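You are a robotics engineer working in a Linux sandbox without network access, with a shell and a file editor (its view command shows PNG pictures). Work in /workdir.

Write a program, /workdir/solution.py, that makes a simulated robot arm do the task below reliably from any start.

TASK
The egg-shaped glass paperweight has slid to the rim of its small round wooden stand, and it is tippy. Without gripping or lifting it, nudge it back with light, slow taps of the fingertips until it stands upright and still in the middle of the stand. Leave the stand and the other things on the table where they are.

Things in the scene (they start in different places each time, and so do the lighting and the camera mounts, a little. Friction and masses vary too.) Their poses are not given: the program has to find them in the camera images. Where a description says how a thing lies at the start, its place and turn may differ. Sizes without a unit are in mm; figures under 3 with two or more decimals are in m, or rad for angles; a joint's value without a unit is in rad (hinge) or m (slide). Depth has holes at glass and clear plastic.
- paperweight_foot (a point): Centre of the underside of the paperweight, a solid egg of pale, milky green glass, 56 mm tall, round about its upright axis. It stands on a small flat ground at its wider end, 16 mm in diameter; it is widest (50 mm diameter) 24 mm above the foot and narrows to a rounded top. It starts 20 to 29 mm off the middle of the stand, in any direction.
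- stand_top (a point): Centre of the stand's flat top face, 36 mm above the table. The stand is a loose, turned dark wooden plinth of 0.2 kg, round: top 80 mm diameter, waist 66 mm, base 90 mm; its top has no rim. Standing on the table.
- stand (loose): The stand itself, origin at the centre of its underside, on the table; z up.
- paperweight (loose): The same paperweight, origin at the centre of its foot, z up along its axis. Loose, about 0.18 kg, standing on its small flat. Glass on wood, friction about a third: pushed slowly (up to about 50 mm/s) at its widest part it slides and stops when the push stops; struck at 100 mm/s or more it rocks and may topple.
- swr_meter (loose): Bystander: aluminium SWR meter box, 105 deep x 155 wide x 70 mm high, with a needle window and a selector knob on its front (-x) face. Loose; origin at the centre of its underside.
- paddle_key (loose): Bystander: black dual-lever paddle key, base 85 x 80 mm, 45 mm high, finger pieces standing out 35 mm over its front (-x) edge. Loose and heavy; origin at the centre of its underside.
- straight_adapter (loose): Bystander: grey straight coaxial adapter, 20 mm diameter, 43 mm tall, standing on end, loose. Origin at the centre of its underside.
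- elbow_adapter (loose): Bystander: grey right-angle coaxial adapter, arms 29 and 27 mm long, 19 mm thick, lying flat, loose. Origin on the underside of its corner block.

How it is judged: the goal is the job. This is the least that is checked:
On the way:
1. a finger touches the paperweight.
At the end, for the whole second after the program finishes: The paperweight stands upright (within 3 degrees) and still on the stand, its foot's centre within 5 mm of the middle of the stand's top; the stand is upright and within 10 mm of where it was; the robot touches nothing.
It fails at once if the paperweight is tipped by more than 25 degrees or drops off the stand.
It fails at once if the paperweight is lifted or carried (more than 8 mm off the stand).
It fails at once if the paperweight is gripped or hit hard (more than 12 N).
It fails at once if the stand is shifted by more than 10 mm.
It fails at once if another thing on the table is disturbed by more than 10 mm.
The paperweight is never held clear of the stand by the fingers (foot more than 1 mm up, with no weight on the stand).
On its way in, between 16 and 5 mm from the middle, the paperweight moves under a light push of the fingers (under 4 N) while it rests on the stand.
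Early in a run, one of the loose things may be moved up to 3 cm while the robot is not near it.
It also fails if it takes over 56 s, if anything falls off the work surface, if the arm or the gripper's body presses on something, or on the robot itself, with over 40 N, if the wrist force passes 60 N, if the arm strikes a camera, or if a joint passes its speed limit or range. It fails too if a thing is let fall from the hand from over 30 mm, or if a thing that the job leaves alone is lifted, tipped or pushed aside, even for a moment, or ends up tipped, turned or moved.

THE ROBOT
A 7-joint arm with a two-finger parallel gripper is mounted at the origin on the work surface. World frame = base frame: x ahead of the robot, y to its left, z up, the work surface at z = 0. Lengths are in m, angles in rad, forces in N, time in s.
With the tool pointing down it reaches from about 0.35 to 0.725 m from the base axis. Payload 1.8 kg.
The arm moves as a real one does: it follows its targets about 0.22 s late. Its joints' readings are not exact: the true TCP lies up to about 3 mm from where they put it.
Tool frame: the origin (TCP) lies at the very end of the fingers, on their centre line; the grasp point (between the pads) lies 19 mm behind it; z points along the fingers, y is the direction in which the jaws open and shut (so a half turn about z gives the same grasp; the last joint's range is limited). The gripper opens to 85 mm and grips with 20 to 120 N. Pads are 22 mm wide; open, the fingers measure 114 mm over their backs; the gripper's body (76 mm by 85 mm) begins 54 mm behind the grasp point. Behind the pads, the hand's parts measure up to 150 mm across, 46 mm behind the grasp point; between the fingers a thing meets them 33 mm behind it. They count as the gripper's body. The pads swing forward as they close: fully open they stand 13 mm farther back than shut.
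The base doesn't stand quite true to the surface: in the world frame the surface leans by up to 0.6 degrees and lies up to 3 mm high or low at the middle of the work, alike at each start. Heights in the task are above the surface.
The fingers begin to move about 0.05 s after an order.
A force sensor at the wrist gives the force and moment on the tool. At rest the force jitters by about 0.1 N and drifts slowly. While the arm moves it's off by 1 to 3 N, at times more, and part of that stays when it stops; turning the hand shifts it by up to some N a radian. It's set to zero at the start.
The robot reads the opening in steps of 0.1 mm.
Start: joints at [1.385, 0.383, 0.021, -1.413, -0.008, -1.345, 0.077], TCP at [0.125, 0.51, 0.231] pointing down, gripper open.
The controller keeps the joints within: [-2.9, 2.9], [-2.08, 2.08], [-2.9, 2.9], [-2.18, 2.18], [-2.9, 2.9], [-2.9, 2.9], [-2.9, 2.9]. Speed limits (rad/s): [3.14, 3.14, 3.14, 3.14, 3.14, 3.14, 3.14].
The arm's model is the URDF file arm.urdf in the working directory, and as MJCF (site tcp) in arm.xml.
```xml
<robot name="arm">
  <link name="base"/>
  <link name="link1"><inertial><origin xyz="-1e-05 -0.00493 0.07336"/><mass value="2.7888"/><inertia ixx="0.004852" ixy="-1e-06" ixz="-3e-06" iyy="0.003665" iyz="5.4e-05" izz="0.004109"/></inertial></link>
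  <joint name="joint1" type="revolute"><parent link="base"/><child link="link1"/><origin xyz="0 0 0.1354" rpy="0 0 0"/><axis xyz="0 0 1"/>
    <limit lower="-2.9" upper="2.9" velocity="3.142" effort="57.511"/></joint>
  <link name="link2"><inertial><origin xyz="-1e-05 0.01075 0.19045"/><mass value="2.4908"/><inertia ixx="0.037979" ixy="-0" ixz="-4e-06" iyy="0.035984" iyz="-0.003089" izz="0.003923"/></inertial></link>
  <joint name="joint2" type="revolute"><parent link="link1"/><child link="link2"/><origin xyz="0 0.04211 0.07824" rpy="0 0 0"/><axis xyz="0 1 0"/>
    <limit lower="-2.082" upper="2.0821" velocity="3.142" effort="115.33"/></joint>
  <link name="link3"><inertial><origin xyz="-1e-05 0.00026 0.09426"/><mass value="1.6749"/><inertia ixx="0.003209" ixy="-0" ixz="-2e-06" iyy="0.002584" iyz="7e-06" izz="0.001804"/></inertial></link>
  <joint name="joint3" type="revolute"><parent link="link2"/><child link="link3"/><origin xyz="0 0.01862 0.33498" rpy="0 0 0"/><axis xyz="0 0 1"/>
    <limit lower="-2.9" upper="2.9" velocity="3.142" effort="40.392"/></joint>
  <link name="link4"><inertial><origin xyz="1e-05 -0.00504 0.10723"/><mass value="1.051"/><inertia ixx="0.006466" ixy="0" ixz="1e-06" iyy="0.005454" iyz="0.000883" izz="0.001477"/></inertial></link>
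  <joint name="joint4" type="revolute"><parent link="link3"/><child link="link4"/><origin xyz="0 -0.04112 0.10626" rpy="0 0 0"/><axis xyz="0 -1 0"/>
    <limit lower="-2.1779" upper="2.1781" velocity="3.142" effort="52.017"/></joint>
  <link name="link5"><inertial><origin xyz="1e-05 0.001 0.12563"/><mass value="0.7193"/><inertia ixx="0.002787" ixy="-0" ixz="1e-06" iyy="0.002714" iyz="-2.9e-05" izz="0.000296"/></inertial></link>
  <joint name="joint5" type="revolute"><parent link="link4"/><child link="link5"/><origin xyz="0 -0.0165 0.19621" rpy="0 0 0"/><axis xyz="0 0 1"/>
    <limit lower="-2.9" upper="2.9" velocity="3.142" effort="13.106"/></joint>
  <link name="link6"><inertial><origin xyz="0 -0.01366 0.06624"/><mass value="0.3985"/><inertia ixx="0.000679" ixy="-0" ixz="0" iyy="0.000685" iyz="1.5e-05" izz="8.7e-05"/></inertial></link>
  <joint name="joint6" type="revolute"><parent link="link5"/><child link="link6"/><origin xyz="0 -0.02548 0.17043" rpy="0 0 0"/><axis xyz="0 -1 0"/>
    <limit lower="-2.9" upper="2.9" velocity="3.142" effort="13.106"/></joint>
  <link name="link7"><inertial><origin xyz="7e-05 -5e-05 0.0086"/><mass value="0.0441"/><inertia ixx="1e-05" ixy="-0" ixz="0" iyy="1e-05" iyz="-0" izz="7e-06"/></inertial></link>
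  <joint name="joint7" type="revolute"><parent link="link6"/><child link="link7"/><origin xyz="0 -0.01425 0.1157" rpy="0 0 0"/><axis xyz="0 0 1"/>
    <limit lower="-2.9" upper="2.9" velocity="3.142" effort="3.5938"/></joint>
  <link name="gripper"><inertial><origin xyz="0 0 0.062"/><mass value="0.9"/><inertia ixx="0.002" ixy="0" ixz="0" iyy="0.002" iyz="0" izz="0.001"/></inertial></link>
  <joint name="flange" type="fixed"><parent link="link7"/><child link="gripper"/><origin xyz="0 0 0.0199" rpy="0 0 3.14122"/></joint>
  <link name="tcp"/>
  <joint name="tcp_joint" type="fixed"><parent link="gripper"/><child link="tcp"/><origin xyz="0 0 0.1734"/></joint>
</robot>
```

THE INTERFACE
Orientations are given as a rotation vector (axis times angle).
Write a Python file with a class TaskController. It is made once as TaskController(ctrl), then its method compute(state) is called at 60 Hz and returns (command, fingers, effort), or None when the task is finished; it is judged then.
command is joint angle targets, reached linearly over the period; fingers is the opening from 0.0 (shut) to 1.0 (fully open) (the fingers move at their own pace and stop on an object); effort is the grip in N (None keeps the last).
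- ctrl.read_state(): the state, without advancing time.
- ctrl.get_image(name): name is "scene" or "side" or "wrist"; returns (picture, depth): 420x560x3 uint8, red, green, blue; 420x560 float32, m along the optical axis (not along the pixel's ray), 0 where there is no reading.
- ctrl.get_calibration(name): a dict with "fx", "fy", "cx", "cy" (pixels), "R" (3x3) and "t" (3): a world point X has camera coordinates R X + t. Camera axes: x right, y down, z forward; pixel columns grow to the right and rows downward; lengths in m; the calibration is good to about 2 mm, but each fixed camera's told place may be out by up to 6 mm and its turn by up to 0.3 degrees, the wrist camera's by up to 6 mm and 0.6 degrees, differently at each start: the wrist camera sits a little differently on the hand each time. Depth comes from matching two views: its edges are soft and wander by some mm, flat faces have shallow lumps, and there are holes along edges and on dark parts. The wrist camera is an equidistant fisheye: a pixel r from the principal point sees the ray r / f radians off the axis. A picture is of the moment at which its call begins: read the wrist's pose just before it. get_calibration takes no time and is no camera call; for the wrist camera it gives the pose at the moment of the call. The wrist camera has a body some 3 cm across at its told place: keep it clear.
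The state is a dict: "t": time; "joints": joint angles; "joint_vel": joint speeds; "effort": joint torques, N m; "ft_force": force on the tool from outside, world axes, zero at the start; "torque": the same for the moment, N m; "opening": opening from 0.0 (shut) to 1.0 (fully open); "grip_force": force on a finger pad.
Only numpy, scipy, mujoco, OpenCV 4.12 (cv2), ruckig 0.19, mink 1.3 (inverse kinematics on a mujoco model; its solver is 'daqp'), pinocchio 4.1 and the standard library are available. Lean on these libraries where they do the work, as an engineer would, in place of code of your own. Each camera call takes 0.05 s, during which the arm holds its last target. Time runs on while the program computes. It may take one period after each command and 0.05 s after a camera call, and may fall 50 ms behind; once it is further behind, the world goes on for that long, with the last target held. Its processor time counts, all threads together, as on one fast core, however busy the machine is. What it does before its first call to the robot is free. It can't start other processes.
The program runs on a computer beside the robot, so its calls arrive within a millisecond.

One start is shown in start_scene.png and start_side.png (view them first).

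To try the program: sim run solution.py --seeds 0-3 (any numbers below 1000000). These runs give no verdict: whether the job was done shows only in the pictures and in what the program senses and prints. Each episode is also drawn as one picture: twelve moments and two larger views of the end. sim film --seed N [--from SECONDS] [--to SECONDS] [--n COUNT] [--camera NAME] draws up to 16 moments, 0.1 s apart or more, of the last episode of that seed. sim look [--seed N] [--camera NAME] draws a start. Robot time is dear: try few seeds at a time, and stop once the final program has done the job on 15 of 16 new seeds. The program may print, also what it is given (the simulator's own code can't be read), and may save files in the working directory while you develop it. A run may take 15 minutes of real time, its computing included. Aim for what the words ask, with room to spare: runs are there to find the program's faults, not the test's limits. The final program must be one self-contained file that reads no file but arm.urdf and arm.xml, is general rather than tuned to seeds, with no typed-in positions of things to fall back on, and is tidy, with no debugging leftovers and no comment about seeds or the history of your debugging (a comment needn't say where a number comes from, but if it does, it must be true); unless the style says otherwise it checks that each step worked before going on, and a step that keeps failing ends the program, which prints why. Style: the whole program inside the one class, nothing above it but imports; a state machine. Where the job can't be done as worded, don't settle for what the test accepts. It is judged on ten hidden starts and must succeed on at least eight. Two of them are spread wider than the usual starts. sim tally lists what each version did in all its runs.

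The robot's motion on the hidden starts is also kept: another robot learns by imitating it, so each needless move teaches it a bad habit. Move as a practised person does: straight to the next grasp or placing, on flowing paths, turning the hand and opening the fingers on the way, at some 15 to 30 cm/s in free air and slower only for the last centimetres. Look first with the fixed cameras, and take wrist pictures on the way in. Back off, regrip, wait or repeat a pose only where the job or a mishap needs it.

View /workdir/start_scene.png

View /workdir/start_side.png

```bash
cd /workdir; ls -la; cat arm.xml; sim --help; sim run --help; nproc
```

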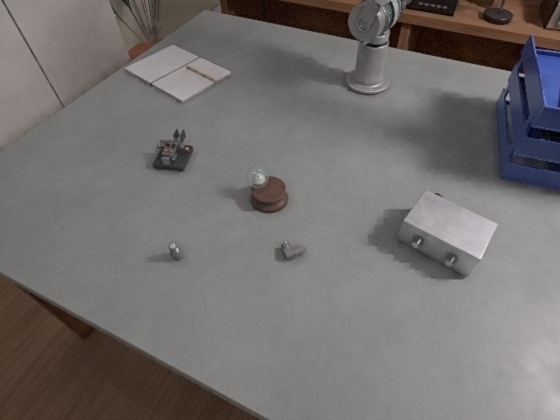

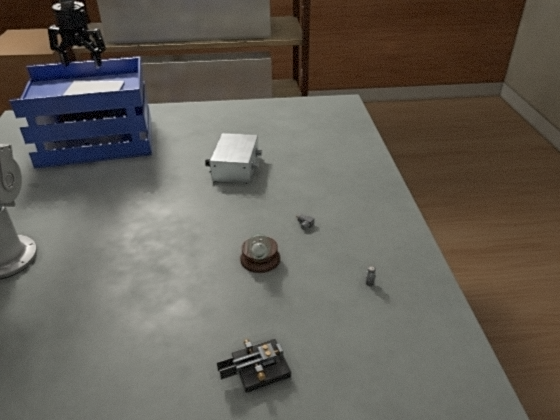

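```text
total 608
drwxr-xr-x  3 agent agent   4096 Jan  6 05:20 .
drwxr-xr-x 23 root  root    4096 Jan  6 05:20 ..
-rw-r--r--  1 agent agent   3451 Jan  1  1970 arm.urdf
-rw-r--r--  1 agent agent   2390 Jan  1  1970 arm.xml
drwxr-xr-x  2 agent agent   4096 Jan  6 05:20 pics
-rw-r--r--  1 agent agent 284888 Jan  1  1970 start_scene.png
-rw-r--r--  1 agent agent 312087 Jan  1  1970 start_side.png
<mujoco model="arm">
  <compiler angle="radian" eulerseq="XYZ"/>
  <worldbody>
    <body name="link1" pos="0 0 0.1354" euler="0 0 0">
      <joint name="joint1" axis="0 0 1" range="-2.9 2.9" armature="0.254"/>
      <inertial pos="-1e-05 -0.00493 0.07336" mass="2.7888" fullinertia="0.004852 0.003665 0.004109 -1e-06 -3e-06 5.4e-05"/>
      <body name="link2" pos="0 0.04211 0.07824" euler="0 0 0">
        <joint name="joint2" axis="0 1 0" range="-2.082 2.0821" armature="0.477"/>
        <inertial pos="-1e-05 0.01075 0.19045" mass="2.4908" fullinertia="0.037979 0.035984 0.003923 -0 -4e-06 -0.003089"/>
        <body name="link3" pos="0 0.01862 0.33498" euler="0 0 0">
          <joint name="joint3" axis="0 0 1" range="-2.9 2.9" armature="0.111"/>
          <inertial pos="-1e-05 0.00026 0.09426" mass="1.6749" fullinertia="0.003209 0.002584 0.001804 -0 -2e-06 7e-06"/>
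          <body name="link4" pos="0 -0.04112 0.10626" euler="0 0 0">
            <joint name="joint4" axis="0 -1 0" range="-2.1779 2.1781" armature="0.12"/>
            <inertial pos="1e-05 -0.00504 0.10723" mass="1.051" fullinertia="0.006466 0.005454 0.001477 0 1e-06 0.000883"/>
            <body name="link5" pos="0 -0.0165 0.19621" euler="0 0 0">
              <joint name="joint5" axis="0 0 1" range="-2.9 2.9" armature="0.0252"/>
              <inertial pos="1e-05 0.001 0.12563" mass="0.7193" fullinertia="0.002787 0.002714 0.000296 -0 1e-06 -2.9e-05"/>
              <body name="link6" pos="0 -0.02548 0.17043" euler="0 0 0">
                <joint name="joint6" axis="0 -1 0" range="-2.9 2.9" armature="0.0246"/>
                <inertial pos="0 -0.01366 0.06624" mass="0.3985" fullinertia="0.000679 0.000685 8.7e-05 -0 0 1.5e-05"/>
                <body name="link7" pos="0 -0.01425 0.1157" euler="0 0 0">
                  <joint name="joint7" axis="0 0 1" range="-2.9 2.9" armature="0.00252"/>
                  <inertial pos="7e-05 -5e-05 0.0086" mass="0.0441" fullinertia="1e-05 1e-05 7e-06 -0 0 -0"/>
                  <body name="gripper" pos="0 0 0.0199" euler="0 0 3.14122">
                    <inertial pos="0 0 0.062" mass="0.9" diaginertia="0.002 0.002 0.001"/>
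                    <site name="tcp" pos="0 0 0.1734"/>
                  </body>
                </body>
              </body>
            </body>
          </body>
        </body>
      </body>
    </body>
  </worldbody>
</mujoco>usage: sim [-h] {run,look,film,tally} ...

positional arguments:
  {run,look,film,tally}

options:
  -h, --help            show this help message and exit
usage: sim run [-h] [--seeds SEEDS] [--film] program

positional arguments:
  program

options:
  -h, --help     show this help message and exit
  --seeds SEEDS
  --film
4
```

```bash
cd /workdir; mkdir -p data; cat > cap.py <<'E'
import numpy as np, pickle, os, glob
class TaskController:
    def __init__(s, ctrl):
        s.c=ctrl
    def compute(s, st):
        d={'st':st}
        for n in ('scene','side','wrist'):
            d[n]=(s.c.get_image(n), s.c.get_calibration(n))
        d['scene2']=s.c.get_image('scene')
        k=len(glob.glob('/workdir/data/cap*.pkl'))
        pickle.dump(d,open(f'/workdir/data/cap{k}.pkl','wb'))
        print(k, st, [d[n][1] for n in ('scene','side','wrist')])
        return None
E
time sim run cap.py --seeds 0-3; ls data pics; sim look --help; sim film --help
```

```text
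seed 0: ran (1.5 s)
  peaks (forces smoothed over 0.04 s; joint_speed as a share of its limit): {'wrist_N': 0.3, 'joint_speed': 0.01}
  printed:
    3 {'t': 0.0, 'joints': array([ 1.38298832e+00,  3.83425828e-01,  2.59933612e-02, -1.41728688e+00,
           -8.20730037e-04, -1.34408378e+00,  7.48158101e-02]), 'joint_vel': array([ 4.20779976e-04, -1.84473282e-03, -8.40364297e-04, -2.97259725e-04,
            5.47843732e-03,  4.90427631e-03,  5.25269748e-05]), 'effort': array([-9.27207086e-02, -2.22961950e+01, -6.78918561e-01,  7.36169510e+00,
           -4.30048131e-01, -1.02270119e-01,  4.73119802e-03]), 'ft_force': array([0., 0., 0.]), 'torque': array([-0.00216145, -0.0013981 , -0.00325116]), 'grip_force': 0.0, 'opening': 0.9999063231850116} [{'fx': 363.6906271397442, 'fy': 363.6906271397442, 'cx': 286.5904276323486, 'cy': 208.52762996237723, 'R': array([[-4.20379011e-01,  9.07348259e-01,  7.89659684e-04],
           [ 7.24512078e-01,  3.36193754e-01, -6.01710901e-01],
           [-5.46226818e-01, -2.52374516e-01, -7.98713570e-01]]), 't': array([ 0.24367229, -0.42704883,  1.18089369])}, {'fx': 499.7060643601152, 'fy': 499.7060643601152, 'cx': 284.15674727438756, 'cy': 215.31926085323897, 'R': array([[ 0.99667567, -0.08054743,  0.01223603],
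           [-0.0394434 , -0.6084679 , -0.79259765],
           [ 0.07128694,  0.78948016, -0.60962222]]), 't': array([-0.63147122,  0.06890508,  1.12082722])}, {'fx': 325.19226210127806, 'fy': 325.19226210127806, 'cx': 275.31119173031453, 'cy': 202.45667249976879, 'R': array([[ 0.97184463, -0.23543069, -0.00950761],
           [-0.22408977, -0.93599327,  0.27147813],
           [-0.07281334, -0.26170401, -0.96239765]]), 't': array([0.01584954, 0.46891366, 0.51819084])}]
seed 1: ran (1.5 s)
  peaks (forces smoothed over 0.04 s; joint_speed as a share of its limit): {'wrist_N': 0.3, 'joint_speed': 0.01}
  printed:
    0 {'t': 0.0, 'joints': array([ 1.38299891e+00,  3.83435538e-01,  2.59785848e-02, -1.41729743e+00,
           -8.17736922e-04, -1.34405575e+00,  7.47948672e-02]), 'joint_vel': array([ 0.00060805, -0.00136914,  0.00160289,  0.0008106 ,  0.00563919,
            0.00393222,  0.00041942]), 'effort': array([-9.20347839e-02, -2.22910911e+01, -6.76464916e-01,  7.36777076e+00,
           -4.25501614e-01, -1.00309852e-01,  4.65128418e-03]), 'ft_force': array([0., 0., 0.]), 'torque': array([ 0.00320827, -0.00734038,  0.00217173]), 'grip_force': 0.0, 'opening': 0.9999063231850116} [{'fx': 363.6906271397442, 'fy': 363.6906271397442, 'cx': 286.5904276323486, 'cy': 208.52762996237723, 'R': array([[-3.62593504e-01,  9.31947395e-01,  6.34792749e-05],
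           [ 7.36362916e-01,  2.86539046e-01, -6.12915191e-01],
           [-5.71222905e-01, -2.22192323e-01, -7.90148698e-01]]), 't': array([ 0.19888731, -0.44038668,  1.16145273])}, {'fx': 499.7060643601152, 'fy': 499.7060643601152, 'cx': 284.15674727438756, 'cy': 215.31926085323897, 'R': array([[ 0.99462657, -0.10211897, -0.01702063],
           [-0.07660329, -0.61534648, -0.78452575],
           [ 0.06964137,  0.78161399, -0.61986261]]), 't': array([-0.62559254,  0.09733445,  1.120013  ])}, {'fx': 325.19226210127806, 'fy': 325.19226210127806, 'cx': 275.31119173031453, 'cy': 202.45667249976879, 'R': array([[ 0.97184463, -0.23543069, -0.00950761],
           [-0.22408977, -0.93599327,  0.27147813],
           [-0.07281334, -0.26170401, -0.96239765]]), 't': array([0.01585196, 0.46891485, 0.5181872 ])}]
seed 2: ran (1.5 s)
  peaks (forces smoothed over 0.04 s; joint_speed as a share of its limit): {'wrist_N': 0.3, 'joint_speed': 0.01}
  printed:
    1 {'t': 0.0, 'joints': array([ 1.38301317e+00,  3.83435901e-01,  2.59853994e-02, -1.41728787e+00,
           -8.29264635e-04, -1.34404725e+00,  7.48019285e-02]), 'joint_vel': array([ 2.49969139e-03, -8.58194363e-04,  9.87665720e-04, -1.23086716e-03,
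            5.48110032e-03,  3.27879022e-03,  2.35578424e-05]), 'effort': array([-9.28127854e-02, -2.22957759e+01, -6.84093144e-01,  7.36163943e+00,
           -4.28649854e-01, -1.01923723e-01, -7.89510503e-04]), 'ft_force': array([0., 0., 0.]), 'torque': array([ 0.00080799,  0.00421535, -0.00229584]), 'grip_force': 0.0, 'opening': 0.9999063231850116} [{'fx': 363.6906271397442, 'fy': 363.6906271397442, 'cx': 286.5904276323486, 'cy': 208.52762996237723, 'R': array([[-0.42555389,  0.90471008, -0.02008847],
           [ 0.71778378,  0.32394334, -0.61631741],
           [-0.55108105, -0.27669545, -0.78724158]]), 't': array([ 0.2665001 , -0.43182801,  1.18472421])}, {'fx': 499.7060643601152, 'fy': 499.7060643601152, 'cx': 284.15674727438756, 'cy': 215.31926085323897, 'R': array([[ 0.99531553, -0.09519253,  0.01689343],
           [-0.04788397, -0.63717775, -0.76922795],
           [ 0.08398887,  0.7648156 , -0.6387511 ]]), 't': array([-0.64182567,  0.06976233,  1.12278626])}, {'fx': 325.19226210127806, 'fy': 325.19226210127806, 'cx': 275.31119173031453, 'cy': 202.45667249976879, 'R': array([[ 0.97184463, -0.23543069, -0.00950761],
           [-0.22408977, -0.93599327,  0.27147813],
           [-0.07281334, -0.26170401, -0.96239765]]), 't': array([0.01585307, 0.46891895, 0.51818458])}]
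seed 3: ran (1.5 s)
  peaks (forces smoothed over 0.04 s; joint_speed as a share of its limit): {'wrist_N': 0.3, 'joint_speed': 0.01}
  printed:
    2 {'t': 0.0, 'joints': array([ 1.38300290e+00,  3.83433994e-01,  2.59748167e-02, -1.41728907e+00,
           -8.03476426e-04, -1.34406134e+00,  7.48052696e-02]), 'joint_vel': array([ 1.83122886e-03, -6.05450066e-04, -3.25033895e-05, -9.32700035e-04,
            4.86066842e-03,  2.18096599e-03, -1.43443997e-04]), 'effort': array([-8.76309649e-02, -2.22935963e+01, -6.81428438e-01,  7.35697825e+00,
           -4.28782547e-01, -9.89612730e-02,  5.71649645e-03]), 'ft_force': array([0., 0., 0.]), 'torque': array([-0.00213525, -0.00296838, -0.00453916]), 'grip_force': 0.0, 'opening': 0.9999063231850116} [{'fx': 363.6906271397442, 'fy': 363.6906271397442, 'cx': 286.5904276323486, 'cy': 208.52762996237723, 'R': array([[-0.40597045,  0.91380512, -0.01217334],
           [ 0.72734187,  0.31500932, -0.60970726],
           [-0.5533189 , -0.25637731, -0.7925332 ]]), 't': array([ 0.25184734, -0.43827949,  1.18276163])}, {'fx': 499.7060643601152, 'fy': 499.7060643601152, 'cx': 284.15674727438756, 'cy': 215.31926085323897, 'R': array([[ 0.99580535, -0.09041089,  0.0140562 ],
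           [-0.04474092, -0.6151616 , -0.78713052],
           [ 0.07981201,  0.78319989, -0.61662628]]), 't': array([-0.6186431 ,  0.07591074,  1.0989733 ])}, {'fx': 325.19226210127806, 'fy': 325.19226210127806, 'cx': 275.31119173031453, 'cy': 202.45667249976879, 'R': array([[ 0.97184463, -0.23543069, -0.00950761],
           [-0.22408977, -0.93599327,  0.27147813],
           [-0.07281334, -0.26170401, -0.96239765]]), 't': array([0.01585042, 0.46891613, 0.51818894])}]
4 run
data:
cap0.pkl
cap1.pkl
cap2.pkl
cap3.pkl

pics:
usage: sim look [-h] [--seed SEED] [--camera CAMERA]

options:
  -h, --help       show this help message and exit
  --seed SEED
  --camera CAMERA
usage: sim film [-h] [--seed SEED] [--from START] [--to STOP] [--n N]
                [--camera CAMERA]

options:
  -h, --help       show this help message and exit
  --seed SEED
  --from START
  --to STOP
  --n N
  --camera CAMERA

real	0m8.260s
user	0m0.045s
sys	0m0.004s
```

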